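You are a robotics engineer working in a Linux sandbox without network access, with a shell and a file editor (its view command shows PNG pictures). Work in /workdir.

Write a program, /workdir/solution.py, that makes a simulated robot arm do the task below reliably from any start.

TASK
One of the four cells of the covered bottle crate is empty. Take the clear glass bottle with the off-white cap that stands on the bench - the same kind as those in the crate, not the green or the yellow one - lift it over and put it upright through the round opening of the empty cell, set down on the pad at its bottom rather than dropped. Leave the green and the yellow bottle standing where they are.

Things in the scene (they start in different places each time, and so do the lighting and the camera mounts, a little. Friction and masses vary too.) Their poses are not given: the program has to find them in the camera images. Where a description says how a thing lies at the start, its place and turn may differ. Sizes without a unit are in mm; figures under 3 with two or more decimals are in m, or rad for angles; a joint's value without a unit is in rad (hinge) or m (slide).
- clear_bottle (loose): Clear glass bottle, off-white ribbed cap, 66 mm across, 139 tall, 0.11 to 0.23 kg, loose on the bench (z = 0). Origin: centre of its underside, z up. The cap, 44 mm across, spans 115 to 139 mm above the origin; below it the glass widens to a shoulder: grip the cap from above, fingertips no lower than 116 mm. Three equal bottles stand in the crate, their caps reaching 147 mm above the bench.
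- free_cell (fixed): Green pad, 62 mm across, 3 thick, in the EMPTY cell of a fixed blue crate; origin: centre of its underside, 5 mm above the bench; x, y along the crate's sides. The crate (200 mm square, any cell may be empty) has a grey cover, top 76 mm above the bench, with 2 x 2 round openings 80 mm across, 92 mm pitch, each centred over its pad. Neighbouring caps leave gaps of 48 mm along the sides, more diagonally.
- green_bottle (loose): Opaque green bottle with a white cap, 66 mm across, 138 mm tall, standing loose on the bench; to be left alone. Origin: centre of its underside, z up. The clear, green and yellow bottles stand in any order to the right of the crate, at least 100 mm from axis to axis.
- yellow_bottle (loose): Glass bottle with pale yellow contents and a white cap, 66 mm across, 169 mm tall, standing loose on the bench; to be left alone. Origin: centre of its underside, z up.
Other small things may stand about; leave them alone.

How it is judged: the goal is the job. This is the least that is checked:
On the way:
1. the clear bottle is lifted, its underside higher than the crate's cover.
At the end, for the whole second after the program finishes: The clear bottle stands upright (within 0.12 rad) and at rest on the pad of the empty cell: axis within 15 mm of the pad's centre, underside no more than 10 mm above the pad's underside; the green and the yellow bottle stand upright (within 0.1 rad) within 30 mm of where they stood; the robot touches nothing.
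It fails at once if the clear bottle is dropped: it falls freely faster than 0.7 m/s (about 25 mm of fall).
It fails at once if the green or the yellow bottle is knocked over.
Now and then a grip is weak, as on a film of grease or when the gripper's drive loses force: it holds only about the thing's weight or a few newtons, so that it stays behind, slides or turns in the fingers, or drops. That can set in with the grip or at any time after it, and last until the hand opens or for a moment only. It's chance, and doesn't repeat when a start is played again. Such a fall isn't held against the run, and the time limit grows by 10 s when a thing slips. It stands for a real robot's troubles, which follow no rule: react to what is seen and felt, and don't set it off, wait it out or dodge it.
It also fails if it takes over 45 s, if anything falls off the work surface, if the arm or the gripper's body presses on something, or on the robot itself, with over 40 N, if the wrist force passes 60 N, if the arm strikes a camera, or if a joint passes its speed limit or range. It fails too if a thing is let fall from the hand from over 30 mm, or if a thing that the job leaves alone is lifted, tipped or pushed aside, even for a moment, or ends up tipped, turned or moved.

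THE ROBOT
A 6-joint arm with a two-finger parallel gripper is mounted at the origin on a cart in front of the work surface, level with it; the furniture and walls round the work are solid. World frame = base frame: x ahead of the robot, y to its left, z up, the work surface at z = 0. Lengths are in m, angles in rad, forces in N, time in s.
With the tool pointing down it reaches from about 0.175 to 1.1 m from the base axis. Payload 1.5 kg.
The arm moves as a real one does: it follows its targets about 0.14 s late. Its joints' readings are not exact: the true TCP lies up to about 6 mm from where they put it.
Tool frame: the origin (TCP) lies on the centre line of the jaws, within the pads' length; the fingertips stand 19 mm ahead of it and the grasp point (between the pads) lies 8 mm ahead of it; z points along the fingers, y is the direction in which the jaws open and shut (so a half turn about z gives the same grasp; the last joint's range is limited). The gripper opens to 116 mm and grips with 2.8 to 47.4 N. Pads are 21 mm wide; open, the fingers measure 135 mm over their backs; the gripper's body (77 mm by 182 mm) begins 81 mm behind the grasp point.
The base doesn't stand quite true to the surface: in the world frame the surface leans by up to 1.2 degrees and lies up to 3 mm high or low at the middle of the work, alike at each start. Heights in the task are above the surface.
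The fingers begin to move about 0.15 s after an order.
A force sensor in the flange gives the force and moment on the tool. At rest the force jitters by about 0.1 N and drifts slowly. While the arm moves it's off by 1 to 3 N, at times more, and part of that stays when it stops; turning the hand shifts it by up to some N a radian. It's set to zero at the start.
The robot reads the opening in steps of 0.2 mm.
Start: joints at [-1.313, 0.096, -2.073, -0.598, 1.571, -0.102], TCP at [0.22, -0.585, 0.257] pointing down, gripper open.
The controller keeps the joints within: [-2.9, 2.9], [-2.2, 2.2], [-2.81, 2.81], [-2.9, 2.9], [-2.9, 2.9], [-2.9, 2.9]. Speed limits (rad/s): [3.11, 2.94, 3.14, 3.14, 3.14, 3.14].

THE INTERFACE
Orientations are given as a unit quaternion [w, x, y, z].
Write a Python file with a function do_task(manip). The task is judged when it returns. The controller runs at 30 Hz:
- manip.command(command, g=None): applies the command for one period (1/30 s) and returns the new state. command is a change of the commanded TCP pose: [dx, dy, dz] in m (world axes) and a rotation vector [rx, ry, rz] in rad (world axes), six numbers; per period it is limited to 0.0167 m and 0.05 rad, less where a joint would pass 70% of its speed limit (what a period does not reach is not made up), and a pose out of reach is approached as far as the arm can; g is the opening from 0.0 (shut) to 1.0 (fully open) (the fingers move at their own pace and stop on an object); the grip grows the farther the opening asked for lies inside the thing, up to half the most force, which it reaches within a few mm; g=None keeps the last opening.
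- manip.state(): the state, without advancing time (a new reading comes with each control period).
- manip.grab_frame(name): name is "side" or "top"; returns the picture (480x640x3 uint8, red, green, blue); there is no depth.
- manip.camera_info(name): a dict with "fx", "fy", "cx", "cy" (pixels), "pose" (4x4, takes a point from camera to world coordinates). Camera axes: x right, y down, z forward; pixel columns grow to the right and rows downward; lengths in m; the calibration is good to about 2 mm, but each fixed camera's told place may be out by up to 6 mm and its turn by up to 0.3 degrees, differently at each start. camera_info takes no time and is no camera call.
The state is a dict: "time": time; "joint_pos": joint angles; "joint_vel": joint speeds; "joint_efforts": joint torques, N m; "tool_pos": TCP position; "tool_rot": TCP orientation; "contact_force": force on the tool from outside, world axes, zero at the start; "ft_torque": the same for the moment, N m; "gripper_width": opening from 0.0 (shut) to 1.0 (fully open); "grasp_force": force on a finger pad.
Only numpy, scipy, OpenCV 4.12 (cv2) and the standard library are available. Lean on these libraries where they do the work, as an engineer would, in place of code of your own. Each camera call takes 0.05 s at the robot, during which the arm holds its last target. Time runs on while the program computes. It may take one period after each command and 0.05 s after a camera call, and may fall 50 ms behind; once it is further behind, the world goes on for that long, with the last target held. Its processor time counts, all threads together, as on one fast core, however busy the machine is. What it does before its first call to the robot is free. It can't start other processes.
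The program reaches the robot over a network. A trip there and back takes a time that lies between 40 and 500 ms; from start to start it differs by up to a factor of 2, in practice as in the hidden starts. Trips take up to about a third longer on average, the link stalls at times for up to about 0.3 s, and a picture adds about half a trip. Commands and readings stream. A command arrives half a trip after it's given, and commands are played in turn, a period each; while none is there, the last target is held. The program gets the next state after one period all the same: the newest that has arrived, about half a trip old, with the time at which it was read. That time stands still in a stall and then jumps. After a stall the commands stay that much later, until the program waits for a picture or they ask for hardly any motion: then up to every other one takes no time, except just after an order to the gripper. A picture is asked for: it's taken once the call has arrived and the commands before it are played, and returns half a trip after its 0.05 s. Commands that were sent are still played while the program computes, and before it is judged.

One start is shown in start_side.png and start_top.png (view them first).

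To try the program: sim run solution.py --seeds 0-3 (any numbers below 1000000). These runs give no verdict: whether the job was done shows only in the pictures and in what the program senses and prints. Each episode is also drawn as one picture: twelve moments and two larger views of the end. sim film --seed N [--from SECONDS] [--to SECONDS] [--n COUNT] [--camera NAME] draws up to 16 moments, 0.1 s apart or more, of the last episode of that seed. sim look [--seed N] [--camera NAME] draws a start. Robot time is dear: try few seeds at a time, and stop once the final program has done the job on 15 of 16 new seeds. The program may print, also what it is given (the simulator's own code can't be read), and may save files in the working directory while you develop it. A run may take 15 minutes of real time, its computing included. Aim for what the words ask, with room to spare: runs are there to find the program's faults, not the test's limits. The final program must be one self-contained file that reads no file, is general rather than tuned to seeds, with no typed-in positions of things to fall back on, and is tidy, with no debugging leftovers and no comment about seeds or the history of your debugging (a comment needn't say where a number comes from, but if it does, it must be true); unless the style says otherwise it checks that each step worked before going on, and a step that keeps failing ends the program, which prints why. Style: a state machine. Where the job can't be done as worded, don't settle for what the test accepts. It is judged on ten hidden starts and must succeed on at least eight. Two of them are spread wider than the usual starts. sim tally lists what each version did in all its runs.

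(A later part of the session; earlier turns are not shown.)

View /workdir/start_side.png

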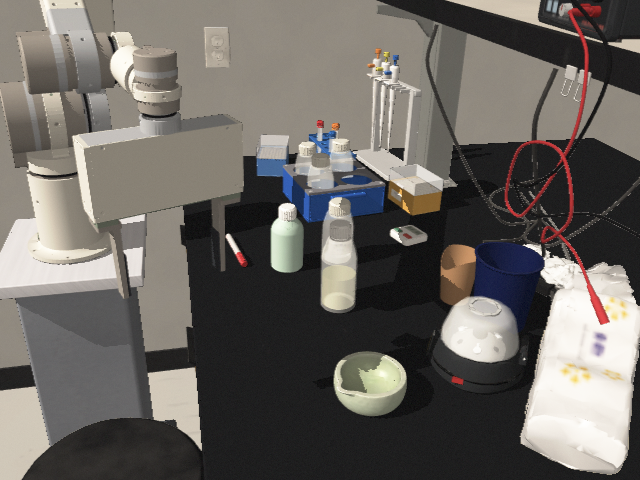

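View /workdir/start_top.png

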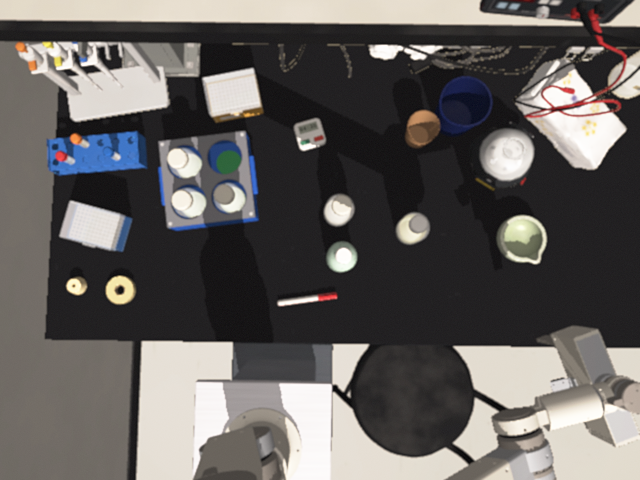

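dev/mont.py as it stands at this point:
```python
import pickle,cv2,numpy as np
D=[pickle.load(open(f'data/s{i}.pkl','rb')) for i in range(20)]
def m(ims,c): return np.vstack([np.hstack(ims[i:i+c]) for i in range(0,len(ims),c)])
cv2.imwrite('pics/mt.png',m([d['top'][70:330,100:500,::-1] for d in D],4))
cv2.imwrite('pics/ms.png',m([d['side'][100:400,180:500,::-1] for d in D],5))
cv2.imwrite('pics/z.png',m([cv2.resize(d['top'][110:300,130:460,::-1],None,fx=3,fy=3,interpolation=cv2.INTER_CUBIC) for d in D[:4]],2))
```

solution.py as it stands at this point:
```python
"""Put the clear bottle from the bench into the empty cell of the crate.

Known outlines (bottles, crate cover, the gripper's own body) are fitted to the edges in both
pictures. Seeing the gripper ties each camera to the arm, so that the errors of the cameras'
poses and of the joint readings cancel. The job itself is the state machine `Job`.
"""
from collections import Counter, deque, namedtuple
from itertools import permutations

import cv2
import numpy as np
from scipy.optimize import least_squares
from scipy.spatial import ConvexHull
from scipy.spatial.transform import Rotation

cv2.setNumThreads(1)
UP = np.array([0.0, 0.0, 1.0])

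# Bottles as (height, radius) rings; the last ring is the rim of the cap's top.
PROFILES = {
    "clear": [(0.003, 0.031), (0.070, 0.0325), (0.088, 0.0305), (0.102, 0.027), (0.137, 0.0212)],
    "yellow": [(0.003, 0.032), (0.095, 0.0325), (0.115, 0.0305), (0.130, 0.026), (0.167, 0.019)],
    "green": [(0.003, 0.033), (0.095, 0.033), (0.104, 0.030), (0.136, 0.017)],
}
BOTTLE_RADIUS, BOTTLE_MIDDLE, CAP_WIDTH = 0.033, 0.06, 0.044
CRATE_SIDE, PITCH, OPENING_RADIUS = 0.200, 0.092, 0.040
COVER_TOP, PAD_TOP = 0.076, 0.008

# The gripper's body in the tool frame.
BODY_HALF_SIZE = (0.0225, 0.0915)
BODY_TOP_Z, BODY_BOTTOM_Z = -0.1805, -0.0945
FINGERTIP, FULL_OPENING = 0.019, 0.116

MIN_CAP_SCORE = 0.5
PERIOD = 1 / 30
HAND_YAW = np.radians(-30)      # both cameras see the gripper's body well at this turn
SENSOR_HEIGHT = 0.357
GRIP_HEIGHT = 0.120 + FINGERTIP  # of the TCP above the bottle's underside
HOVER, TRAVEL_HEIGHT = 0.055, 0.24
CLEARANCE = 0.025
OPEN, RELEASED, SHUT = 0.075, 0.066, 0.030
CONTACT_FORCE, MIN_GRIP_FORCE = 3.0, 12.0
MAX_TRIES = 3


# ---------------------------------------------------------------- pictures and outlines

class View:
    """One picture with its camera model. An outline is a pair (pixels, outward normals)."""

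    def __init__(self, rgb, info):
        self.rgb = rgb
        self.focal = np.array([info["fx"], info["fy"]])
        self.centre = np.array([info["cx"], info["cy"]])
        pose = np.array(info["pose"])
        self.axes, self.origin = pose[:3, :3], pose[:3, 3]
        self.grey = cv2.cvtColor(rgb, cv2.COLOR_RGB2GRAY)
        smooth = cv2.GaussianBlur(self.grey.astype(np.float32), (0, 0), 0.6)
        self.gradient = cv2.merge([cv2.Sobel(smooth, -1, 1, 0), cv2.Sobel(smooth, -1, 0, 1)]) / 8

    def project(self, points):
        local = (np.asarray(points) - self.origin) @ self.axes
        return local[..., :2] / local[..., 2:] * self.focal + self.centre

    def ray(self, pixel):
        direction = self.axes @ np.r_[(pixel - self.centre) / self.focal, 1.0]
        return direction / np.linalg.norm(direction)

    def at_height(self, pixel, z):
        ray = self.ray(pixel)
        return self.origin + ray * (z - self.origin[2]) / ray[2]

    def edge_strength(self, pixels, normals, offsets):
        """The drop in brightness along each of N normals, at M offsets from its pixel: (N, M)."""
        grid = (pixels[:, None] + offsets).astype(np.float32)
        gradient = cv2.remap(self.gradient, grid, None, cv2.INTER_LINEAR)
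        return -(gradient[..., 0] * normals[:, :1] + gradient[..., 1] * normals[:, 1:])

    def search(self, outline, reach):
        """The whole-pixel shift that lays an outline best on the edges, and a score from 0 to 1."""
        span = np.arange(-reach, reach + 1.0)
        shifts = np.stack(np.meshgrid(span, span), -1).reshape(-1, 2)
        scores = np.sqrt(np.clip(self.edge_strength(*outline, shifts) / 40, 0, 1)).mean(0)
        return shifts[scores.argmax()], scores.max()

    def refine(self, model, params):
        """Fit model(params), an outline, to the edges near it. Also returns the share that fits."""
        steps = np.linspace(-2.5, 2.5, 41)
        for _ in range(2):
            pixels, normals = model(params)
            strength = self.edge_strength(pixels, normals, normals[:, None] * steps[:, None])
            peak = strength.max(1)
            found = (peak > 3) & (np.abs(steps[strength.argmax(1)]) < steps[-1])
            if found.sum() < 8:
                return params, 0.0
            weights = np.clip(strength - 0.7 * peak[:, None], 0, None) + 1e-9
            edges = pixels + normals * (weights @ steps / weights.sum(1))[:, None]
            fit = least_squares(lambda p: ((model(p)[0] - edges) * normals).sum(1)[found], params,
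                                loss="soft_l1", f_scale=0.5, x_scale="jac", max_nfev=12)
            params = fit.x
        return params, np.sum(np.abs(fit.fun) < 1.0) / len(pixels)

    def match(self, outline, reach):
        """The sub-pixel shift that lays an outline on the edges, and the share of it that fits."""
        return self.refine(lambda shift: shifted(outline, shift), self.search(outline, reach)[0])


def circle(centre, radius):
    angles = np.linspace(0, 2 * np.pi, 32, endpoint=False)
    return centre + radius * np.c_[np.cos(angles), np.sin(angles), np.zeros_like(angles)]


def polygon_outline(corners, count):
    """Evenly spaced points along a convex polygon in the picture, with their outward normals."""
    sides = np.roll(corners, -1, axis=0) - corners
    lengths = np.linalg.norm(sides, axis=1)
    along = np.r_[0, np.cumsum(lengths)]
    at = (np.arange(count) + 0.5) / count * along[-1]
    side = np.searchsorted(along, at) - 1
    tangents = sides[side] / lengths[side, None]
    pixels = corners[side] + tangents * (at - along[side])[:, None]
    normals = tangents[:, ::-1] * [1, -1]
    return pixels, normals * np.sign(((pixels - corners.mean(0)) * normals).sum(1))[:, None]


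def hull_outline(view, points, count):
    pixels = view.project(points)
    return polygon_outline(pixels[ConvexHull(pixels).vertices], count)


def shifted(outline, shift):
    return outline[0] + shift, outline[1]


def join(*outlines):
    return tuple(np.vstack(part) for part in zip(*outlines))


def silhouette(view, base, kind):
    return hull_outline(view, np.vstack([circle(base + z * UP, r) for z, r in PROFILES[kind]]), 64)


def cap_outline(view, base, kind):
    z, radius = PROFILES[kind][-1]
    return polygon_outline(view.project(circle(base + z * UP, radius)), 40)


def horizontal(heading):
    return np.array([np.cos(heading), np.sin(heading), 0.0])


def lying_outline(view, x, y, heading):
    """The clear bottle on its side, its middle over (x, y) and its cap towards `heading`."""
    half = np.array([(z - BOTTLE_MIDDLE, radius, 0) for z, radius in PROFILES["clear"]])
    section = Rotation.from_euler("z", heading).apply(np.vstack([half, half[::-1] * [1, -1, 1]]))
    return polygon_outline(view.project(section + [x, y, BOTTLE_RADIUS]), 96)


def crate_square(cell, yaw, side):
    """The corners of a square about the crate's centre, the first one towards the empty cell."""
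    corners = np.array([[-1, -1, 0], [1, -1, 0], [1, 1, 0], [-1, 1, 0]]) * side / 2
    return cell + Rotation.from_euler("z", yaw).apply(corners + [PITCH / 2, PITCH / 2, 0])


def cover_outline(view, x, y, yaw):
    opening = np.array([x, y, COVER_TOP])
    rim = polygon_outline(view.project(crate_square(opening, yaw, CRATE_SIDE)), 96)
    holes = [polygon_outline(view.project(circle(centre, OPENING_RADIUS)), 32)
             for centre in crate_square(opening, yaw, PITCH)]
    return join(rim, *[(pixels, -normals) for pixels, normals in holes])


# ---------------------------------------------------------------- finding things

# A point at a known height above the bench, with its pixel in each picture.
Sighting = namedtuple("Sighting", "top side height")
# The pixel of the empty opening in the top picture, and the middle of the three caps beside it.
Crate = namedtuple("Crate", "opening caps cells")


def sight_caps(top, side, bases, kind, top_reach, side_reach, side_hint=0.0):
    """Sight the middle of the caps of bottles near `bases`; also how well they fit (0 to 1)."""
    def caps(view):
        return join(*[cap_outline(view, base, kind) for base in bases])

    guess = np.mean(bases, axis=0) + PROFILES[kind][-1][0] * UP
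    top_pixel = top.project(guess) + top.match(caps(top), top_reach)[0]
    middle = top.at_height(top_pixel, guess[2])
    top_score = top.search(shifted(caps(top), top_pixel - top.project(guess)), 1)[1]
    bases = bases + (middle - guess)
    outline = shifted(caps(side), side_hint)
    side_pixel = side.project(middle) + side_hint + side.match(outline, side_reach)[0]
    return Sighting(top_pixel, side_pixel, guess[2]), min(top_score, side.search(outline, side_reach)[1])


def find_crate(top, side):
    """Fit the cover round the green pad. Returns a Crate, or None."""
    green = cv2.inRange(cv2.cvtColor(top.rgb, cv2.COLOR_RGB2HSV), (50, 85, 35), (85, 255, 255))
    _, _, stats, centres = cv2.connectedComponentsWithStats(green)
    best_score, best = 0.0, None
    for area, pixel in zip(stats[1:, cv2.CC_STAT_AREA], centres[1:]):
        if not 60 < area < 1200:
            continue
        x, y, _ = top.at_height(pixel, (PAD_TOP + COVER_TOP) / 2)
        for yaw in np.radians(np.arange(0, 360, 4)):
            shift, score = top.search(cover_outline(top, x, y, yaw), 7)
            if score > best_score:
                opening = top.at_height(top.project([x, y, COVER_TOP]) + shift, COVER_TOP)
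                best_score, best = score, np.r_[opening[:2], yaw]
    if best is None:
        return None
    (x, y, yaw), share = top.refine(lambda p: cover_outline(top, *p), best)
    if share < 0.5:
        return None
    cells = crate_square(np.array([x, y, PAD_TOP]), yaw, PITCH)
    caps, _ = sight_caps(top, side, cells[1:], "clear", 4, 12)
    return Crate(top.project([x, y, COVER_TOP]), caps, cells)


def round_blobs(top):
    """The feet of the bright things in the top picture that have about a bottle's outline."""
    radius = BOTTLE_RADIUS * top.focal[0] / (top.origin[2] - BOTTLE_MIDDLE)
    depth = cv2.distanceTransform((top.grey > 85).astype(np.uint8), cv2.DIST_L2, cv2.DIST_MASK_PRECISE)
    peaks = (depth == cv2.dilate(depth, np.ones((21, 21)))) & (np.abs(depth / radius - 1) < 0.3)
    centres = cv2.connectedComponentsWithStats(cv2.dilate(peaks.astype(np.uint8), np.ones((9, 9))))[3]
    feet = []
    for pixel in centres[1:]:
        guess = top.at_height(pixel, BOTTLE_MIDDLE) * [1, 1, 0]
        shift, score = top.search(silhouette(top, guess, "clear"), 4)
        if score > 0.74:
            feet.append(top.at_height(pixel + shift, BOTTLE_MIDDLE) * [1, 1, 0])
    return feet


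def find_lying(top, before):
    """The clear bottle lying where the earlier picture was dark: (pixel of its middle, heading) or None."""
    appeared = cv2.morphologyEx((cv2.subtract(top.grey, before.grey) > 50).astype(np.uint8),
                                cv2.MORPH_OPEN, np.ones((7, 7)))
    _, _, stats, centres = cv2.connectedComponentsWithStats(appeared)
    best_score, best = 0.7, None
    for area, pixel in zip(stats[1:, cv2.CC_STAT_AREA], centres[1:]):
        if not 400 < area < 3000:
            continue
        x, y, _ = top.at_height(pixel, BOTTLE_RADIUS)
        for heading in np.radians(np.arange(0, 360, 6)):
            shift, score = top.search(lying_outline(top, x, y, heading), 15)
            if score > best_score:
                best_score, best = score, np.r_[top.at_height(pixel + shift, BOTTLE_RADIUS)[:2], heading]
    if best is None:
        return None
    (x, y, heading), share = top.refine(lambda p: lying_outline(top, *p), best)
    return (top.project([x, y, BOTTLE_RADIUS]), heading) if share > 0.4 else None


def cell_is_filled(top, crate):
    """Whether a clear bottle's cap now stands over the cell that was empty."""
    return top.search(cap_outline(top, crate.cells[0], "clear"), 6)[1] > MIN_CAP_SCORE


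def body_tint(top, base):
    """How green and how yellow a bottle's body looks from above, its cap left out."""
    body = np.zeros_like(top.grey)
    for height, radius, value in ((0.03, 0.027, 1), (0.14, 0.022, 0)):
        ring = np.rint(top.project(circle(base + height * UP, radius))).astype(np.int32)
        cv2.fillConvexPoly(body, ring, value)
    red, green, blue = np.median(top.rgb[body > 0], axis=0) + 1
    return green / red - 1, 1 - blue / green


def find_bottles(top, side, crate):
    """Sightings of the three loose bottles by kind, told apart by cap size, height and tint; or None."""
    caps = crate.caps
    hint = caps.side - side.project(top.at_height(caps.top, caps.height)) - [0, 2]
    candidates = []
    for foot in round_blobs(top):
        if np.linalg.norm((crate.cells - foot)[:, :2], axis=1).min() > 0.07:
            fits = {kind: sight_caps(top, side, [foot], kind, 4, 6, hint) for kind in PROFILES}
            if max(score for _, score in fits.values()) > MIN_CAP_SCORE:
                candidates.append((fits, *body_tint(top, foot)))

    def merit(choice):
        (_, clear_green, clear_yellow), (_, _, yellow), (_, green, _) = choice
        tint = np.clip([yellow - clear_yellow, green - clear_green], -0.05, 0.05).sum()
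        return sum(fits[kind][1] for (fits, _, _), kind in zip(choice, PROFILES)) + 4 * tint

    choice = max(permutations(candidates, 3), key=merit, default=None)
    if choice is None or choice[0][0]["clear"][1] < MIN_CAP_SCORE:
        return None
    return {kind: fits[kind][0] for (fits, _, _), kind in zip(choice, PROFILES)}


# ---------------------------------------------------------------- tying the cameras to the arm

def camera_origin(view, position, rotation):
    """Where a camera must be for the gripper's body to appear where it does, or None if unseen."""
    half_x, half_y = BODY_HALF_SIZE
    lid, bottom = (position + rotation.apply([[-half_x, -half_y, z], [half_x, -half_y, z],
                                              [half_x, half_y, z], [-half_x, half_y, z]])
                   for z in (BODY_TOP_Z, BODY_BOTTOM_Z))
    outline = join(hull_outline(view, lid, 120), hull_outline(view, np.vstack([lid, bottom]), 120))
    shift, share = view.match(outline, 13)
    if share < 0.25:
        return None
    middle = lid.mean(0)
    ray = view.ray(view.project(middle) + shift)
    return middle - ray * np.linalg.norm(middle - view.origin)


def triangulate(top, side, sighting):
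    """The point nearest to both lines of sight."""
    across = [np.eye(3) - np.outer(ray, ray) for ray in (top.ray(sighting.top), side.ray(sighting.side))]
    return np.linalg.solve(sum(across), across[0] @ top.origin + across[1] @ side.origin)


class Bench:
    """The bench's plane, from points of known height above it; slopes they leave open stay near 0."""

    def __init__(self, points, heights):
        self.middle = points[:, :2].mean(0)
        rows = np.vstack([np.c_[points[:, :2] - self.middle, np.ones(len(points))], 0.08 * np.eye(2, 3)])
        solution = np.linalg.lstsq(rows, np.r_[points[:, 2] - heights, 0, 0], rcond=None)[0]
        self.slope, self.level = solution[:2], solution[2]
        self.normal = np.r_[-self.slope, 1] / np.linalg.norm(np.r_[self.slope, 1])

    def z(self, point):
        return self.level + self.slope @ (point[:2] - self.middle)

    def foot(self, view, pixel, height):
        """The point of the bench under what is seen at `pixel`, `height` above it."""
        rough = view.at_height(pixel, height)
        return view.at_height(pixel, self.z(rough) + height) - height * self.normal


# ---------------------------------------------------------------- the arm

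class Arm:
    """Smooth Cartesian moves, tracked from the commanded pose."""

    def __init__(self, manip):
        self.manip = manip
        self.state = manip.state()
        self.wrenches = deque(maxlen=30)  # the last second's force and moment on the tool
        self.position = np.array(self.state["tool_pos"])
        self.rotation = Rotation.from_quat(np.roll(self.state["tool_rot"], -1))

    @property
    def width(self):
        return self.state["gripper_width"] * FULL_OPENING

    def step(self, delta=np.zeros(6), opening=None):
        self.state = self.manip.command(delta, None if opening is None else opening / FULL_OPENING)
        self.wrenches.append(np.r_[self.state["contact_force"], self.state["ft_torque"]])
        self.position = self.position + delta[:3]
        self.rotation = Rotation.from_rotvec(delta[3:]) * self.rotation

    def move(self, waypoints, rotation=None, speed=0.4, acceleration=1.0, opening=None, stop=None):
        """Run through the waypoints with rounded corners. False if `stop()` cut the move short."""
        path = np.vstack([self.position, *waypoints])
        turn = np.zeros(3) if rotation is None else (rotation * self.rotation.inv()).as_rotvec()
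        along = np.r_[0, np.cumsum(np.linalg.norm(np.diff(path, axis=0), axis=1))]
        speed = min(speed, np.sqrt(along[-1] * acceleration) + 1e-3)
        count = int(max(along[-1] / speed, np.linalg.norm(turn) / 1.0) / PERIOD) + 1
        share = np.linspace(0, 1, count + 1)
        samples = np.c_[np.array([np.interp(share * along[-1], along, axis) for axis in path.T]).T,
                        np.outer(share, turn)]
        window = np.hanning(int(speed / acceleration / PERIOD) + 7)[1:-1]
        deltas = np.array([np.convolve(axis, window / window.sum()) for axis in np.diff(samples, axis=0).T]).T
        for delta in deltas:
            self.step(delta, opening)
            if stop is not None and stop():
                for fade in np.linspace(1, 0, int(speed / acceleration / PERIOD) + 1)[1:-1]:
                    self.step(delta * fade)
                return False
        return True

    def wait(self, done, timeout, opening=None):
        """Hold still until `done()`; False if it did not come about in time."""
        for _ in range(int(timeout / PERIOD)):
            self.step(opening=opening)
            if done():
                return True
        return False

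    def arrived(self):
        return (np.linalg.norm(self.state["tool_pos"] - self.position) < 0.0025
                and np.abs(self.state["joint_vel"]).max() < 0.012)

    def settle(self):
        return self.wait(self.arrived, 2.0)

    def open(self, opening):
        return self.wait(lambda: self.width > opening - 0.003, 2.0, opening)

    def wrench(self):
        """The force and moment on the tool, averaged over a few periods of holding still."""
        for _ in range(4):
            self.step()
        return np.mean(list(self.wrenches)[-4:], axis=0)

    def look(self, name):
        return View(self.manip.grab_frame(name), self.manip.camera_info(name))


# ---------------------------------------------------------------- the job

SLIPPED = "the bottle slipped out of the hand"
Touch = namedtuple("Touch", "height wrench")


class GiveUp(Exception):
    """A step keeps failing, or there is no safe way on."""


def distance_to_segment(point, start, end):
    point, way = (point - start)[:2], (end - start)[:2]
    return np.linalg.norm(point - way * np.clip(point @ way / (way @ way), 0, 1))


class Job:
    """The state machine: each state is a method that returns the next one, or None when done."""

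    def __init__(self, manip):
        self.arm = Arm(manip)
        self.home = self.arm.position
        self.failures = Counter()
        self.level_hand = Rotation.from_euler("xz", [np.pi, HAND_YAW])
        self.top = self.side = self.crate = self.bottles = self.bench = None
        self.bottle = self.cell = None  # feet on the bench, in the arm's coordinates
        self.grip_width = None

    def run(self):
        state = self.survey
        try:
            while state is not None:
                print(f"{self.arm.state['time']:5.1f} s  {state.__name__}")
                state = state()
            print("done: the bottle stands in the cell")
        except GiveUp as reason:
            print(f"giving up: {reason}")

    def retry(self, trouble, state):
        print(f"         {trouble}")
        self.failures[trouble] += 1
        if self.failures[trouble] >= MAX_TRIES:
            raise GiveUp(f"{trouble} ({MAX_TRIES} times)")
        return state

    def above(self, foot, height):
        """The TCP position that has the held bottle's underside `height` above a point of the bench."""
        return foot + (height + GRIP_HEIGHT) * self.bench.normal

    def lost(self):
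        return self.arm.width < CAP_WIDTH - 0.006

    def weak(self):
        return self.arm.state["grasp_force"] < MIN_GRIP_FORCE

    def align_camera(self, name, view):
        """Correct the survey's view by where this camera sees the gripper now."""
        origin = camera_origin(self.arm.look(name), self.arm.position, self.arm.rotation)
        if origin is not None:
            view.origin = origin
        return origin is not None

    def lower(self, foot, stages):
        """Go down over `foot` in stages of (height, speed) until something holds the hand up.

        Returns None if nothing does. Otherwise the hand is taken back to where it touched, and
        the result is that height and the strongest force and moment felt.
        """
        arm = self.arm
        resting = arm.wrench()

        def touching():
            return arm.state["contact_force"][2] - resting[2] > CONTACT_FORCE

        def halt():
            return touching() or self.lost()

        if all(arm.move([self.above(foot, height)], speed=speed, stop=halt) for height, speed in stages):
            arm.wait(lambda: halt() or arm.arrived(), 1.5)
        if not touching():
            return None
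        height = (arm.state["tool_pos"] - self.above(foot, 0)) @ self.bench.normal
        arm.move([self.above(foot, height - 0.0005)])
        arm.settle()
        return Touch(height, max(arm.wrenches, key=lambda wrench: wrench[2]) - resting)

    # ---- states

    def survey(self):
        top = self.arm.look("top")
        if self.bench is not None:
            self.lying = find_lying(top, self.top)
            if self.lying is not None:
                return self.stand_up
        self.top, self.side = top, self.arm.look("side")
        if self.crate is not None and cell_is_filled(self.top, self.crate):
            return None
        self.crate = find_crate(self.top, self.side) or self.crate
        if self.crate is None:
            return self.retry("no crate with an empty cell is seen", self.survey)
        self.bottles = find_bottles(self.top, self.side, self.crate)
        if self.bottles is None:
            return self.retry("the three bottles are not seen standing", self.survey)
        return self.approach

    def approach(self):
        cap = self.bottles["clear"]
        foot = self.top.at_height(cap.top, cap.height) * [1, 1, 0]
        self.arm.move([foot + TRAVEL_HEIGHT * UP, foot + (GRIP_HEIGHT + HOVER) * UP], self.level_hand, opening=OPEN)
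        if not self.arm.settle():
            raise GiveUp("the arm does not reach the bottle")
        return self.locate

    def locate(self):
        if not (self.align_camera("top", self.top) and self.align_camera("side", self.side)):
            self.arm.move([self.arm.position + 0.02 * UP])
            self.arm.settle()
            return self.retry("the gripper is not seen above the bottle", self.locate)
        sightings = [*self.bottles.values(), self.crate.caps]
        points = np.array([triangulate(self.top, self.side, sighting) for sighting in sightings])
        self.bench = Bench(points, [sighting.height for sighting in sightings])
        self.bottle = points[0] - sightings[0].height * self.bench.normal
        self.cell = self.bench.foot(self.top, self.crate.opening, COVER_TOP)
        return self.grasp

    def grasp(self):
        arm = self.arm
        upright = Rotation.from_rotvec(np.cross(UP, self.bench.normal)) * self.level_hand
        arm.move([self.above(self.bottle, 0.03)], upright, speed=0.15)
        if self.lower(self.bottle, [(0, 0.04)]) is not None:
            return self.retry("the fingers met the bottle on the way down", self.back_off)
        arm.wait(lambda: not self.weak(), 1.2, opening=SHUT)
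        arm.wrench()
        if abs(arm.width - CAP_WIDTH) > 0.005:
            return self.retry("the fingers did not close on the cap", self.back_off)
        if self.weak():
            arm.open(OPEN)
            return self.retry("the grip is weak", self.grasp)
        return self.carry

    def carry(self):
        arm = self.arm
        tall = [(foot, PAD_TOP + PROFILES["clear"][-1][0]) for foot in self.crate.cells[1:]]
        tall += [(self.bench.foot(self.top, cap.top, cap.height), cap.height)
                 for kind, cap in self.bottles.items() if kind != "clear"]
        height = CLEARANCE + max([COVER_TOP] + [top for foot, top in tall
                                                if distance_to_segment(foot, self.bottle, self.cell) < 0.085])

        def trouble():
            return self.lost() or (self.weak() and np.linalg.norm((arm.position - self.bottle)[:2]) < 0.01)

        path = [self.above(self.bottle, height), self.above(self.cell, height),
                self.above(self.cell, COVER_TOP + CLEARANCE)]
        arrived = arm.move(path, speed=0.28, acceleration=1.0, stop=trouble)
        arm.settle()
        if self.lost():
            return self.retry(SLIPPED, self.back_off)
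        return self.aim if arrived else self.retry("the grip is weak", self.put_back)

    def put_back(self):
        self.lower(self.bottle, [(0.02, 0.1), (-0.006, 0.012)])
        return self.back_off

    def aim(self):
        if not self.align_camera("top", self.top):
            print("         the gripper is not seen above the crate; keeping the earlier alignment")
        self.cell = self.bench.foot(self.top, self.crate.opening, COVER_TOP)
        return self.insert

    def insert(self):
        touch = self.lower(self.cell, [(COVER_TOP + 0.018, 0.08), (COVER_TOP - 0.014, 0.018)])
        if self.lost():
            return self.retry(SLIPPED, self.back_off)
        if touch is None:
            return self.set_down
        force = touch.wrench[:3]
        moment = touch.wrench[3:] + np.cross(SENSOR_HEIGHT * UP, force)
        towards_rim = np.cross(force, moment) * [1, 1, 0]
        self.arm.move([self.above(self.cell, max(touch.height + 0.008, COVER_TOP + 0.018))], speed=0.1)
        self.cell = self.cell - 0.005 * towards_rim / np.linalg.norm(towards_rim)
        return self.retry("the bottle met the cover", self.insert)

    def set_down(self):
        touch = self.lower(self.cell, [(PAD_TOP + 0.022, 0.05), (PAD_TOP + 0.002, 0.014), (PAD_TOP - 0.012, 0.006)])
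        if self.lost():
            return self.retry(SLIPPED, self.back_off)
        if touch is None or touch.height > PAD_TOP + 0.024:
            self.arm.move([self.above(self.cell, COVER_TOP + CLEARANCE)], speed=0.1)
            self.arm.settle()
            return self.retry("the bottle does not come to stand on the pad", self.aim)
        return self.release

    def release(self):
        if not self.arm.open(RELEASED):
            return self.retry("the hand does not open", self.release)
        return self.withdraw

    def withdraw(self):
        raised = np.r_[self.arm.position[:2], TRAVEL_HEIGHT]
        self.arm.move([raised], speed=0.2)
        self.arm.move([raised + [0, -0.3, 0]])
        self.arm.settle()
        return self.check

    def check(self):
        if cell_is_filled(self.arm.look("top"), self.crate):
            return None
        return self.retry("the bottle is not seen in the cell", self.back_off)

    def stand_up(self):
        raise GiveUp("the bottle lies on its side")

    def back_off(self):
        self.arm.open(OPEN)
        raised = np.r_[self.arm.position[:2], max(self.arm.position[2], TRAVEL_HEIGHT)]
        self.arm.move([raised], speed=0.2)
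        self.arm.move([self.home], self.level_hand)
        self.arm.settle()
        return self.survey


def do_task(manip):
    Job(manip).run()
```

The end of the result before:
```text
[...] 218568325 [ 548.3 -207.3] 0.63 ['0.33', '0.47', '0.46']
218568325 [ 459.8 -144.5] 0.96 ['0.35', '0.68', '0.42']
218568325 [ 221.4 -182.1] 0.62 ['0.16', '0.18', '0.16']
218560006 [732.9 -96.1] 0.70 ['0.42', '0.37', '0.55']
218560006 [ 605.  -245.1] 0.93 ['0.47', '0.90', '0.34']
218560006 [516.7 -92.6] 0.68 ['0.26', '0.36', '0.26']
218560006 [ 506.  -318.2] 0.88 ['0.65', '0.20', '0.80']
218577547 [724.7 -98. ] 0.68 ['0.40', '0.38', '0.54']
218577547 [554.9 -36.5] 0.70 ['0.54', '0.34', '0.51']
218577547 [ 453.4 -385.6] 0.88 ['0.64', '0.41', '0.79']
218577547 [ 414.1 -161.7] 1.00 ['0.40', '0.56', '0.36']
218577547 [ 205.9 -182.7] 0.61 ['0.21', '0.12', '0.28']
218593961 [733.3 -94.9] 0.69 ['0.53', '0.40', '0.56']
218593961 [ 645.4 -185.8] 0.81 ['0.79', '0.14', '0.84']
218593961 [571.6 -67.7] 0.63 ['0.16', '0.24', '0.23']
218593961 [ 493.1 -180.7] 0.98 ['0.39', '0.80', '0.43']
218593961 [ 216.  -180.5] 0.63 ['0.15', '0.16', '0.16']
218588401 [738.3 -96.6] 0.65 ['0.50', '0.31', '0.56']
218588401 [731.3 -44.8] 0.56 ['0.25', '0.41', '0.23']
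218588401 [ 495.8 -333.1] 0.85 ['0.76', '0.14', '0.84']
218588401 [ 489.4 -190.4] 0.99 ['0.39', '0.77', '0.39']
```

```bash
cd /workdir; cat > solution.py <<'E'
"""Put the clear bottle from the bench into the empty cell of the crate.

Known outlines (caps, the crate's cover, the gripper's own body) are fitted to the edges in the
pictures. Seeing the gripper ties each camera to the arm, so that the errors of the cameras' poses
and of the joint readings cancel. Moves that may end in contact are guarded by the force sensor.
The job itself is the state machine `Job`. Lengths are in m, forces in N.
"""
from collections import Counter, deque, namedtuple
from itertools import permutations

import cv2
import numpy as np
from scipy.optimize import least_squares
from scipy.spatial import ConvexHull
from scipy.spatial.transform import Rotation

cv2.setNumThreads(1)
UP = np.array([0.0, 0.0, 1.0])

# The bottles as (height, radius) rings; the last ring is the rim of the cap's top.
PROFILES = {
    "clear": [(0.003, 0.031), (0.070, 0.0325), (0.088, 0.0305), (0.102, 0.027), (0.137, 0.0212)],
    "yellow": [(0.003, 0.032), (0.095, 0.0325), (0.115, 0.0305), (0.130, 0.026), (0.167, 0.019)],
    "green": [(0.003, 0.033), (0.095, 0.033), (0.104, 0.030), (0.136, 0.017)],
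}
BOTTLE_RADIUS, BOTTLE_MIDDLE, CAP_WIDTH = 0.033, 0.06, 0.044
CRATE_SIDE, PITCH, OPENING_RADIUS = 0.200, 0.092, 0.040
COVER_TOP, PAD_TOP = 0.076, 0.008

# The gripper, in the tool frame.
BODY_HALF_SIZE = (0.0225, 0.0915)
BODY_TOP_Z, BODY_BOTTOM_Z, SENSOR_Z, FINGERTIP_Z = -0.1805, -0.0945, -0.216, 0.019
FULL_OPENING, OPEN, SHUT = 0.116, 0.075, 0.030

PERIOD = 1 / 30
HAND_YAW = np.radians(-30)            # both cameras see the gripper's body well at this turn
GRIP_HEIGHT = 0.120 + FINGERTIP_Z     # of the TCP above the held bottle's underside
TRAVEL_HEIGHT = 0.24                  # of the TCP, for the empty hand to clear every bottle
OUT_OF_VIEW = np.array([-0.08, 0.0, 0.02])  # from the start pose to where the hand hides nothing
CLEARANCE = 0.027                     # under the carried bottle
CONTACT_FORCE, MIN_GRIP_FORCE = 3.0, 12.0
MAX_TRIES = 4


# ---------------------------------------------------------------- pictures and outlines

class View:
    """One picture with its camera model. An outline is a pair (pixels, normals to the dark side)."""

    def __init__(self, rgb, info):
        self.rgb = rgb
        self.focal = np.array([info["fx"], info["fy"]])
        self.centre = np.array([info["cx"], info["cy"]])
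        pose = np.array(info["pose"])
        self.axes, self.origin = pose[:3, :3], pose[:3, 3]
        self.grey = cv2.cvtColor(rgb, cv2.COLOR_RGB2GRAY)
        smooth = cv2.GaussianBlur(self.grey.astype(np.float32), (0, 0), 0.6)
        self.gradient = cv2.merge([cv2.Sobel(smooth, -1, 1, 0), cv2.Sobel(smooth, -1, 0, 1)]) / 8

    def project(self, points):
        local = (np.asarray(points) - self.origin) @ self.axes
        return local[..., :2] / local[..., 2:] * self.focal + self.centre

    def ray(self, pixel):
        direction = self.axes @ np.r_[(pixel - self.centre) / self.focal, 1.0]
        return direction / np.linalg.norm(direction)

    def at_height(self, pixel, z):
        ray = self.ray(pixel)
        return self.origin + ray * (z - self.origin[2]) / ray[2]

    def under(self, pixel, z):
        """The point at z = 0 under what is seen at `pixel`, at height z."""
        return self.at_height(pixel, z) - z * UP

    def edge_strength(self, pixels, normals, offsets):
        """The drop in brightness along each of N normals, at M offsets from its pixel: (N, M)."""
        grid = (pixels[:, None] + offsets).astype(np.float32)
        gradient = cv2.remap(self.gradient, grid, None, cv2.INTER_LINEAR)
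        return -(gradient[..., 0] * normals[:, :1] + gradient[..., 1] * normals[:, 1:])

    def search(self, outline, reach):
        """The whole-pixel shift that lays an outline best on the edges, and a score from 0 to 1."""
        span = np.arange(-reach, reach + 1.0)
        shifts = np.stack(np.meshgrid(span, span), -1).reshape(-1, 2)
        scores = np.sqrt(np.clip(self.edge_strength(*outline, shifts) / 40, 0, 1)).mean(0)
        return shifts[scores.argmax()], scores.max()

    def refine(self, model, params):
        """Fit the outline model(params) to the edges near it. Also returns the share that fits."""
        steps = np.linspace(-2.5, 2.5, 41)
        for _ in range(2):
            pixels, normals = model(params)
            strength = self.edge_strength(pixels, normals, normals[:, None] * steps[:, None])
            peak = strength.max(1)
            found = (peak > 3) & (np.abs(steps[strength.argmax(1)]) < steps[-1])
            if found.sum() < 8:
                return params, 0.0
            weights = np.clip(strength - 0.7 * peak[:, None], 0, None) + 1e-9
            edges = pixels + normals * (weights @ steps / weights.sum(1))[:, None]
            fit = least_squares(lambda p: ((model(p)[0] - edges) * normals).sum(1)[found], params,
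                                loss="soft_l1", f_scale=0.5, x_scale="jac", max_nfev=12)
            params = fit.x
        return params, np.sum(np.abs(fit.fun) < 1.0) / len(pixels)

    def match(self, outline, reach):
        """The sub-pixel shift that lays an outline on the edges, and the share of it that fits."""
        start, _ = self.search(outline, reach)
        nudge, share = self.refine(lambda p: shifted(outline, start + p), np.zeros(2))
        return start + nudge, share


def circle(centre, radius):
    angles = np.linspace(0, 2 * np.pi, 32, endpoint=False)
    return centre + radius * np.c_[np.cos(angles), np.sin(angles), np.zeros_like(angles)]


def polygon_outline(corners, count):
    """Evenly spaced points along a convex polygon in the picture, with their outward normals."""
    sides = np.roll(corners, -1, axis=0) - corners
    lengths = np.linalg.norm(sides, axis=1)
    along = np.r_[0, np.cumsum(lengths)]
    at = (np.arange(count) + 0.5) / count * along[-1]
    side = np.searchsorted(along, at) - 1
    tangents = sides[side] / lengths[side, None]
    pixels = corners[side] + tangents * (at - along[side])[:, None]
    normals = tangents[:, ::-1] * [1, -1]
    return pixels, normals * np.sign(((pixels - corners.mean(0)) * normals).sum(1))[:, None]


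def hull_outline(view, points, count):
    pixels = view.project(points)
    return polygon_outline(pixels[ConvexHull(pixels).vertices], count)


def shifted(outline, shift):
    return outline[0] + shift, outline[1]


def join(*outlines):
    return tuple(np.vstack(part) for part in zip(*outlines))


def bottle_outline(view, foot):
    rings = [circle(foot + z * UP, radius) for z, radius in PROFILES["clear"]]
    return hull_outline(view, np.vstack(rings), 64)


def cap_outline(view, foot, kind):
    z, radius = PROFILES[kind][-1]
    return polygon_outline(view.project(circle(foot + z * UP, radius)), 40)


def crate_square(cell, yaw, side):
    """The corners of a square about the crate's centre, the first one towards the empty cell."""
    corners = np.array([[-1, -1, 0], [1, -1, 0], [1, 1, 0], [-1, 1, 0]]) * side / 2
    return cell + Rotation.from_euler("z", yaw).apply(corners + [PITCH / 2, PITCH / 2, 0])


def cover_outline(view, x, y, yaw):
    opening = np.array([x, y, COVER_TOP])
    rim = polygon_outline(view.project(crate_square(opening, yaw, CRATE_SIDE)), 96)
    holes = [polygon_outline(view.project(circle(centre, OPENING_RADIUS)), 32)
             for centre in crate_square(opening, yaw, PITCH)]
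    return join(rim, *[(pixels, -normals) for pixels, normals in holes])


# ---------------------------------------------------------------- finding things

# A point at a known height above the bench, with its pixel in each picture.
Sighting = namedtuple("Sighting", "top side height")
# The empty opening's pixel in the top picture, the Sighting of the middle of the three caps, and
# the four pads (the empty one first) as the top camera's told pose puts them.
Crate = namedtuple("Crate", "opening caps pads")
# A thing that may be a bottle: its Sighting and score as each kind, and its body's tint.
Candidate = namedtuple("Candidate", "sightings scores greenness yellowness")


def sight_caps(top, side, feet, kind, side_reach, side_hint=0.0):
    """Sight the middle of the caps of bottles near `feet`; also how well they fit (0 to 1)."""
    def caps(view, offset):
        return join(*[cap_outline(view, foot + offset, kind) for foot in feet])

    guess = np.mean(feet, axis=0) + PROFILES[kind][-1][0] * UP
    top_pixel = top.project(guess) + top.match(caps(top, 0), 4)[0]
    middle = top.at_height(top_pixel, guess[2])
    outline = shifted(caps(side, middle - guess), side_hint)
    side_pixel = side.project(middle) + side_hint + side.match(outline, side_reach)[0]
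    score = min(top.search(caps(top, middle - guess), 1)[1], side.search(outline, side_reach)[1])
    return Sighting(top_pixel, side_pixel, guess[2]), score


def find_crate(top, side):
    """Fit the cover round the green pad. Returns a Crate, or None."""
    green = cv2.inRange(cv2.cvtColor(top.rgb, cv2.COLOR_RGB2HSV), (50, 85, 35), (85, 255, 255))
    _, _, stats, centres = cv2.connectedComponentsWithStats(green)
    best_score, best = 0.0, None
    for area, pixel in zip(stats[1:, cv2.CC_STAT_AREA], centres[1:]):
        if not 60 < area < 1200:
            continue
        x, y, _ = top.at_height(pixel, (PAD_TOP + COVER_TOP) / 2)
        for yaw in np.radians(np.arange(0, 360, 4)):
            shift, score = top.search(cover_outline(top, x, y, yaw), 7)
            if score > best_score:
                opening = top.at_height(top.project([x, y, COVER_TOP]) + shift, COVER_TOP)
                best_score, best = score, np.r_[opening[:2], yaw]
    if best is None:
        return None
    (x, y, yaw), share = top.refine(lambda p: cover_outline(top, *p), best)
    if share < 0.5:
        return None
    pads = crate_square(np.array([x, y, PAD_TOP]), yaw, PITCH)
    caps, _ = sight_caps(top, side, pads[1:], "clear", 12)
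    return Crate(top.project([x, y, COVER_TOP]), caps, pads)


def cell_is_filled(top, crate):
    """Whether a clear bottle's cap now stands over the cell that was empty."""
    return top.search(cap_outline(top, crate.pads[0], "clear"), 6)[1] > 0.52


def round_blobs(top):
    """Yield the foot and score of each bright thing that has about a bottle's outline from above."""
    radius = BOTTLE_RADIUS * top.focal[0] / (top.origin[2] - BOTTLE_MIDDLE)
    bright = (top.grey > 85).astype(np.uint8)
    depth = cv2.distanceTransform(bright, cv2.DIST_L2, cv2.DIST_MASK_PRECISE)
    peaks = (depth == cv2.dilate(depth, np.ones((21, 21)))) & (np.abs(depth / radius - 1) < 0.35)
    merged = cv2.dilate(peaks.astype(np.uint8), np.ones((9, 9)))
    for pixel in cv2.connectedComponentsWithStats(merged)[3][1:]:
        shift, score = top.search(bottle_outline(top, top.under(pixel, BOTTLE_MIDDLE)), 5)
        if score > 0.6:
            yield top.under(pixel + shift, BOTTLE_MIDDLE), score


def body_tint(top, foot):
    """How green and how yellow a bottle's body looks from above, its cap left out."""
    body = np.zeros_like(top.grey)
    for height, radius, value in ((0.03, 0.027, 1), (0.14, 0.022, 0)):
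        ring = np.rint(top.project(circle(foot + height * UP, radius))).astype(np.int32)
        cv2.fillConvexPoly(body, ring, value)
    red, green, blue = np.median(top.rgb[body > 0], axis=0) + 1
    return green / red - 1, 1 - blue / green


def find_bottles(top, side, crate):
    """The loose bottles' Sightings by kind, told apart by cap size, height and tint; or None."""
    hint = crate.caps.side - side.project(top.at_height(crate.caps.top, crate.caps.height))
    candidates = []
    for foot, roundness in round_blobs(top):
        if np.linalg.norm((crate.pads - foot)[:, :2], axis=1).min() > 0.07:
            fits = [sight_caps(top, side, [foot], kind, 7, hint) for kind in PROFILES]
            candidates.append(Candidate({kind: fit[0] for kind, fit in zip(PROFILES, fits)},
                                        {kind: fit[1] + roundness for kind, fit in zip(PROFILES, fits)},
                                        *body_tint(top, foot)))

    def scores(choice):
        return [candidate.scores[kind] for candidate, kind in zip(choice, PROFILES)]

    def plausible(clear, yellow, green):
        return (min(scores((clear, yellow, green))) > 1.3
                and yellow.yellowness > clear.yellowness + 0.015
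                and green.greenness > max(clear.greenness, yellow.greenness) + 0.03)

    choices = [choice for choice in permutations(candidates, 3) if plausible(*choice)]
    if not choices:
        return None
    best = max(choices, key=lambda choice: sum(scores(choice)))
    return {kind: candidate.sightings[kind] for candidate, kind in zip(best, PROFILES)}


# ---------------------------------------------------------------- tying the cameras to the arm

def camera_origin(view, position, rotation):
    """Where a camera must be for the gripper's body to appear where it does, or None if unseen."""
    corners = np.array([[-1, -1], [1, -1], [1, 1], [-1, 1]]) * BODY_HALF_SIZE
    lid, bottom = (position + rotation.apply(np.c_[corners, np.full(4, z)])
                   for z in (BODY_TOP_Z, BODY_BOTTOM_Z))
    outline = join(hull_outline(view, lid, 120), hull_outline(view, np.vstack([lid, bottom]), 120))
    shift, share = view.match(outline, 14)
    if share < 0.28:
        return None
    middle = lid.mean(0)
    return middle - view.ray(view.project(middle) + shift) * np.linalg.norm(middle - view.origin)


def triangulate(top, side, sighting):
    """The point nearest to both lines of sight. The side's counts double: its edges are cleaner."""
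    from_top, from_side = (np.eye(3) - np.outer(ray, ray)
                           for ray in (top.ray(sighting.top), side.ray(sighting.side)))
    return np.linalg.solve(from_top + 2 * from_side, from_top @ top.origin + 2 * from_side @ side.origin)


class Bench:
    """The bench's plane, from points of known height above it; a slope they leave open stays small."""

    def __init__(self, points, heights):
        self.middle = points[:, :2].mean(0)
        rows = np.vstack([np.c_[points[:, :2] - self.middle, np.ones(len(points))], 0.08 * np.eye(2, 3)])
        solution = np.linalg.lstsq(rows, np.r_[points[:, 2] - heights, 0, 0], rcond=None)[0]
        self.slope, self.level = solution[:2], solution[2]
        self.normal = np.r_[-self.slope, 1] / np.linalg.norm(np.r_[self.slope, 1])

    def foot(self, view, pixel, height):
        """The point of the bench under what is seen at `pixel`, `height` above it."""
        z = self.level + self.slope @ (view.at_height(pixel, height)[:2] - self.middle)
        return view.at_height(pixel, z + height) - height * self.normal


# ---------------------------------------------------------------- the arm

class Arm:
    """Smooth Cartesian moves. `position` and `rotation` are the commanded pose."""

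    def __init__(self, manip):
        self.manip = manip
        self.state = manip.state()
        self.position = np.array(self.state["tool_pos"])
        self.rotation = Rotation.from_quat(np.roll(self.state["tool_rot"], -1))
        self.wrenches = deque(maxlen=45)  # the latest readings of force and moment

    @property
    def width(self):
        return self.state["gripper_width"] * FULL_OPENING

    @property
    def lag(self):
        return np.linalg.norm(self.state["tool_pos"] - self.position)

    def step(self, delta=np.zeros(6), opening=None):
        self.state = self.manip.command(delta, None if opening is None else opening / FULL_OPENING)
        self.wrenches.append(np.r_[self.state["contact_force"], self.state["ft_torque"]])
        self.position = self.position + delta[:3]
        self.rotation = Rotation.from_rotvec(delta[3:]) * self.rotation

    def plan(self, waypoints, rotation, speed, acceleration):
        """The commands that run through the waypoints with rounded corners, one for each period."""
        path = np.vstack([self.position, *waypoints])
        turn = np.zeros(3) if rotation is None else (rotation * self.rotation.inv()).as_rotvec()
        along = np.r_[0, np.cumsum(np.linalg.norm(np.diff(path, axis=0), axis=1))]
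        speed = min(speed, np.sqrt(along[-1] * acceleration) + 1e-3)
        duration = max(along[-1] / speed, np.linalg.norm(turn))  # turning at most 1 rad/s
        share = np.linspace(0, 1, int(duration / PERIOD) + 2)
        samples = [np.interp(share * along[-1], along, axis) for axis in path.T] + list(np.outer(turn, share))
        window = np.hanning(int(speed / acceleration / PERIOD) + 7)[1:-1]
        return np.array([np.convolve(np.diff(axis), window / window.sum()) for axis in samples]).T

    def move(self, waypoints, rotation=None, speed=0.4, opening=None, stop=lambda: False, max_lag=np.inf):
        """Run through the waypoints, pausing while the readings trail by over `max_lag`.

        Returns False if `stop()` cut the move short.
        """
        acceleration = 1.0
        for delta in self.plan(waypoints, rotation, speed, acceleration):
            self.step(delta, opening)
            if self.lag > max_lag:
                self.wait(lambda: self.lag < max_lag or stop(), 0.5)
            if stop():
                braking = int(np.linalg.norm(delta[:3]) / acceleration / PERIOD ** 2)
                for fade in np.linspace(1, 0, braking + 1)[1:-1]:
                    self.step(delta * fade)
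                return False
        return True

    def wait(self, done, timeout, opening=None):
        """Hold still until `done()`; False if it did not come about in time."""
        for _ in range(int(timeout / PERIOD)):
            self.step(opening=opening)
            if done():
                return True
        return False

    def arrived(self):
        return self.lag < 0.003 and np.abs(self.state["joint_vel"]).max() < 0.012

    def settle(self):
        return self.wait(self.arrived, 2.0)

    def open(self):
        return self.wait(lambda: self.width > OPEN - 0.003, 2.0, OPEN)

    def hold(self, periods):
        """Hold still; returns the mean force and moment meanwhile."""
        for _ in range(periods):
            self.step()
        return np.mean(list(self.wrenches)[-periods:], axis=0)

    def look(self, name):
        return View(self.manip.grab_frame(name), self.manip.camera_info(name))


# ---------------------------------------------------------------- the job

# The height of the bottle's underside when the hand was held up, and the strongest wrench felt.
Touch = namedtuple("Touch", "height wrench")


class GiveUp(Exception):
    """A step keeps failing, or there is no safe way on."""


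def distance_to_segment(point, start, end):
    point, way = (point - start)[:2], (end - start)[:2]
    return np.linalg.norm(point - way * np.clip(point @ way / (way @ way), 0, 1))


class Job:
    """The state machine: each state is a method that returns the next one, or None when done.

    park > survey > approach > locate > grasp > carry > aim > insert > set_down > release >
    withdraw > check. A weak grip leads through put_back to grasp; a lost bottle through back_off
    to park.
    """

    def __init__(self, manip):
        self.arm = Arm(manip)
        self.parking = self.arm.position + OUT_OF_VIEW
        self.level_hand = Rotation.from_euler("xz", [np.pi, HAND_YAW])
        self.failures = Counter()
        self.top = self.side = None  # the survey's views
        self.crate = self.bottles = self.bench = None
        self.bottle = self.cell = None  # their feet on the bench, in the arm's coordinates

    def run(self):
        state = self.park
        try:
            while state is not None:
                print(f"{self.arm.state['time']:5.1f} s  {state.__name__}")
                state = state()
            print("done: the bottle stands in the cell")
        except GiveUp as reason:
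            print(f"giving up: {reason}")

    # ---- helpers

    def retry(self, trouble, state):
        print(f"         {trouble}")
        self.failures[trouble] += 1
        if self.failures[trouble] >= MAX_TRIES:
            raise GiveUp(f"{trouble} ({MAX_TRIES} times)")
        return state

    def after_slip(self):
        return self.retry("the bottle slipped out of the hand", self.back_off)

    def above(self, foot, height):
        """The TCP position that has a held bottle's underside `height` above a point of the bench."""
        return foot + (height + GRIP_HEIGHT) * self.bench.normal

    def height_over(self, foot, position):
        """How high above a point of the bench a held bottle's underside is, the TCP at `position`."""
        return (position - self.above(foot, 0)) @ self.bench.normal

    def lost(self):
        return self.arm.width < CAP_WIDTH - 0.006

    def weak(self):
        return self.arm.state["grasp_force"] < MIN_GRIP_FORCE

    def align(self, name, view, limit):
        """Correct a survey view, by no more than `limit`, from where its camera sees the gripper."""
        origin = camera_origin(self.arm.look(name), self.arm.position, self.arm.rotation)
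        if origin is None or np.linalg.norm(origin - view.origin) > limit:
            return False
        view.origin = origin
        return True

    def lower(self, foot, stages):
        """Go down over `foot` in stages of (height, speed) until something holds the hand up.

        Returns the Touch, with the hand taken back to where it was felt, or None if there is none.
        """
        arm = self.arm
        resting = arm.hold(4)

        def touching():
            return arm.wrenches[-1][2] - resting[2] > CONTACT_FORCE

        def halt():
            return touching() or self.lost()

        for _ in range(MAX_TRIES):
            if all(arm.move([self.above(foot, height)], speed=speed, stop=halt, max_lag=0.002 + 0.45 * speed)
                   for height, speed in stages if height < self.height_over(foot, arm.position)):
                arm.wait(lambda: halt() or arm.arrived(), 1.5)
            if self.lost() or not touching():
                break
            felt_at = self.height_over(foot, arm.state["tool_pos"])
            arm.wrenches.clear()
            arm.move([self.above(foot, felt_at)])
            arm.settle()
            strongest = max(arm.wrenches, key=lambda wrench: wrench[2]) - resting
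            if strongest[2] > 1.4 * CONTACT_FORCE:  # a real contact goes on growing, noise does not
                return Touch(felt_at, strongest)
        return None

    def carry_height(self):
        """The height for the bottle's underside that clears all that stands near its way."""
        tall = [(self.cell + pad - self.crate.pads[0], self.crate.caps.height) for pad in self.crate.pads[1:]]
        tall += [(self.bench.foot(self.top, cap.top, cap.height), cap.height)
                 for kind, cap in self.bottles.items() if kind != "clear"]
        near = [height for foot, height in tall
                if distance_to_segment(foot, self.bottle, self.cell) < 2 * BOTTLE_RADIUS + 0.019]
        return max([COVER_TOP, *near]) + CLEARANCE

    # ---- states

    def park(self):
        self.arm.move([self.parking], opening=OPEN)
        if not self.arm.settle():
            raise GiveUp("the arm does not get out of the cameras' view")
        return self.survey

    def survey(self):
        self.top, self.side = self.arm.look("top"), self.arm.look("side")
        self.crate = find_crate(self.top, self.side) or self.crate
        if self.crate is None:
            return self.retry("no crate with an empty cell is seen", self.survey)
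        self.bottles = find_bottles(self.top, self.side, self.crate)
        if self.bottles is not None:
            return self.approach
        if self.cell is not None and cell_is_filled(self.top, self.crate):
            print("         the bottle is seen standing in the cell")
            return None
        return self.retry("the clear, green and yellow bottles are not all seen standing", self.survey)

    def approach(self):
        cap = self.bottles["clear"]
        foot = self.top.under(cap.top, cap.height)
        self.arm.move([foot + TRAVEL_HEIGHT * UP, foot + (GRIP_HEIGHT + 0.055) * UP], self.level_hand)
        if not self.arm.settle():
            raise GiveUp("the arm does not reach the bottle")
        return self.locate

    def locate(self):
        if not (self.align("top", self.top, 0.025) and self.align("side", self.side, 0.025)):
            self.arm.move([self.arm.position + 0.03 * UP])
            self.arm.settle()
            return self.retry("the gripper is not seen above the bottle", self.locate)
        sightings = [*self.bottles.values(), self.crate.caps]
        points = np.array([triangulate(self.top, self.side, sighting) for sighting in sightings])
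        self.bench = Bench(points, [sighting.height for sighting in sightings])
        cap = self.bottles["clear"]
        self.bottle = triangulate(self.top, self.side, cap) - cap.height * self.bench.normal
        self.cell = self.bench.foot(self.top, self.crate.opening, COVER_TOP)
        return self.grasp

    def grasp(self):
        arm = self.arm
        square_to_bench = Rotation.from_rotvec(np.cross(UP, self.bench.normal)) * self.level_hand
        arm.move([self.above(self.bottle, 0.03)], square_to_bench, speed=0.15)
        if self.lower(self.bottle, [(0, 0.03)]) is not None:
            return self.retry("the fingers met the bottle on the way down", self.back_off)
        arm.wait(lambda: not self.weak(), 1.2, opening=SHUT)
        arm.hold(4)
        if abs(arm.width - CAP_WIDTH) > 0.005:
            return self.retry("the fingers did not close on the cap", self.back_off)
        if self.weak():
            return self.retry("the grip is weak", self.put_back)
        return self.carry

    def carry(self):
        arm = self.arm

        def trouble():
            still_over_bench = np.linalg.norm((arm.position - self.bottle)[:2]) < 0.01
            return self.lost() or (self.weak() and still_over_bench)

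        height = self.carry_height()
        path = [self.above(self.bottle, height), self.above(self.cell, height),
                self.above(self.cell, COVER_TOP + CLEARANCE)]
        if not arm.move(path, speed=0.28, stop=trouble):
            return self.after_slip() if self.lost() else self.retry("the grip is weak", self.put_back)
        if not arm.settle():
            raise GiveUp("the arm does not reach the cell")
        return self.after_slip() if self.lost() else self.aim

    def put_back(self):
        arm = self.arm
        height = min(self.height_over(self.bottle, arm.position), 0.03)
        if height > 0.002:
            arm.move([self.above(self.bottle, height)], speed=0.2, stop=self.lost)
            self.lower(self.bottle, [(-0.004, 0.015)])
        if self.lost():
            return self.after_slip()
        if not arm.open():
            raise GiveUp("the hand does not open")
        return self.grasp if height <= 0.002 else self.back_off

    def aim(self):
        if not self.align("top", self.top, 0.010):
            print("         the gripper is not seen above the crate; keeping the earlier alignment")
        self.cell = self.bench.foot(self.top, self.crate.opening, COVER_TOP)
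        return self.insert

    def insert(self):
        self.arm.move([self.above(self.cell, COVER_TOP + 0.02)], speed=0.08)
        touch = self.lower(self.cell, [(COVER_TOP - 0.014, 0.016)])
        if self.lost():
            return self.after_slip()
        if touch is None:
            return self.set_down
        force = touch.wrench[:3]
        moment_about_foot = touch.wrench[3:] + np.cross((GRIP_HEIGHT - SENSOR_Z) * UP, force)
        towards_rim = np.cross(force, moment_about_foot) * [1, 1, 0]
        self.arm.move([self.above(self.cell, COVER_TOP + CLEARANCE)], speed=0.1)
        self.cell = self.cell - 0.005 * towards_rim / np.linalg.norm(towards_rim)
        return self.retry("the bottle met the cover", self.insert)

    def set_down(self):
        slack = 0.022  # how far the bottle can have slid down and still be held
        touch = self.lower(self.cell, [(PAD_TOP + slack, 0.04), (PAD_TOP + 0.003, 0.012),
                                       (PAD_TOP - 0.012, 0.006)])
        if self.lost():
            return self.after_slip()
        if touch is None or touch.height > PAD_TOP + slack:
            self.arm.move([self.above(self.cell, COVER_TOP + CLEARANCE)], speed=0.1)
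            self.arm.settle()
            return self.retry("the bottle does not come to stand on the pad", self.aim)
        return self.release

    def release(self):
        if not self.arm.open():
            return self.retry("the hand does not open", self.release)
        return self.withdraw

    def withdraw(self):
        raised = np.r_[self.arm.position[:2], TRAVEL_HEIGHT]
        self.arm.move([raised], speed=0.2)
        self.arm.move([raised + [0, -0.3, 0]])
        self.arm.settle()
        return self.check

    def check(self):
        if cell_is_filled(self.arm.look("top"), self.crate):
            return None
        return self.retry("the bottle is not seen in the cell", self.park)

    def back_off(self):
        arm = self.arm
        if not self.lost() and not arm.open():
            raise GiveUp("the hand does not open")
        arm.move([np.r_[arm.position[:2], max(arm.position[2], TRAVEL_HEIGHT)]], speed=0.2)
        return self.park


def do_task(manip):
    Job(manip).run()
E
cat > dev/t7.py <<'E'
import pickle,numpy as np,glob,sys
sys.path.insert(0,'.')
from solution import *
import importlib.util
sys.path.insert(0,'dev');import part_vision as old
S=[]
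for i in range(20):
    d=pickle.load(open(f'data/s{i}.pkl','rb'));S.append((i,d['top'],d['top_info'],d['side'],d['side_info']))
for f in sorted(glob.glob('g/r*.pkl')):
    P=[p for p in pickle.load(open(f,'rb'))[1] if p[3][1]<-.55]
    for a,b in zip(P,P[1:]):
        if a[0]=='top' and b[0]=='side':S.append((f[3:-4],a[1],a[2],b[1],b[2]))
rng=np.random.default_rng(0)
for name,fn in (('plain',lambda x:x),('dim',lambda x:(x*.7).astype(np.uint8)),('bright',lambda x:np.clip(x*1.15+10,0,255).astype(np.uint8)),('warm',lambda x:np.clip(x*[1.05,1,.88],0,255).astype(np.uint8)),('cold',lambda x:np.clip(x*[.9,1,1.08],0,255).astype(np.uint8))):
  bad=[];mx=0;none=0
  for n,t,ti,s,si in S:
    ot,os_=old.View(t,ti),old.View(s,si);ob=old.find_bottles(ot,os_,old.find_crate(ot,os_))
    top,side=View(fn(t),ti),View(fn(s),si);c=find_crate(top,side);b=c and find_bottles(top,side,c)
    if (b is None)!=(ob is None): bad.append((n,c is None,b is None))
    elif b: 
        e=max(np.abs(np.r_[b[k].top-ob[k].top,b[k].side-ob[k].side]).max() for k in b);mx=max(mx,e)
        if e>1:bad.append((n,round(e,1)))
    else: none+=1
  print(name,len(S),'none',none,'max px diff %.2f'%mx,bad)
E
python3 dev/t7.py; python3 -m pyflakes solution.py; awk 'length>110' solution.py
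```

```text
plain 73 none 19 max px diff 0.00 []
dim 73 none 19 max px diff 3.25 [(0, False, True), (7, False, True), (8, False, True), (9, False, True), (12, np.float64(3.2)), (14, False, True), (15, False, True), (16, False, True), (17, False, True), ('218352716', False, True), ('218498112', np.float64(3.2)), ('218499668', False, True), ('218501367', False, True), ('218562386', False, True), ('218568325', False, True), ('218577547', np.float64(3.2)), ('218749739', np.float64(3.2)), ('218815433', False, True), ('218815679', False, True), ('218819291', False, True), ('218831622', False, True), ('218831622', False, True), ('218841997', False, True), ('218857543', False, True), ('218867456', False, True)]
bright 73 none 19 max px diff 5.77 [(0, np.float64(3.6)), (1, False, True), (2, False, True), (4, False, True), (6, np.float64(5.0)), (7, np.float64(5.5)), (8, np.float64(4.2)), (10, np.float64(2.9)), (12, np.float64(3.8)), (13, False, True), (15, np.float64(4.6)), (18, False, True), ('218324650', False, True), ('218347434', False, True), ('218347434', False, True), ('218348250', np.float64(5.0)), ('218352716', np.float64(4.2)), ('218494371', np.float64(2.9)), ('218498112', np.float64(3.8)), ('218499668', np.float64(5.5)), ('218517587', False, True), ('218560006', np.float64(2.9)), ('218568325', np.float64(5.5)), ('218577547', np.float64(3.8)), ('218588401', False, True), ('218749739', np.float64(3.8)), ('218815679', np.float64(4.6)), ('218840433', False, True), ('218841997', False, True), ('218864213', False, True), ('218867456', np.float64(5.8)), ('218874962', np.float64(4.2)), ('218881689', np.float64(3.3))]
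warm 73 none 19 max px diff 2.38 [(12, np.float64(2.4)), ('218498112', np.float64(2.4)), ('218577547', np.float64(2.4)), ('218749739', np.float64(2.4))]
cold 73 none 19 max px diff 3.30 [(12, np.float64(3.3)), ('218498112', np.float64(3.3)), ('218577547', np.float64(3.3)), ('218749739', np.float64(3.3))]
```

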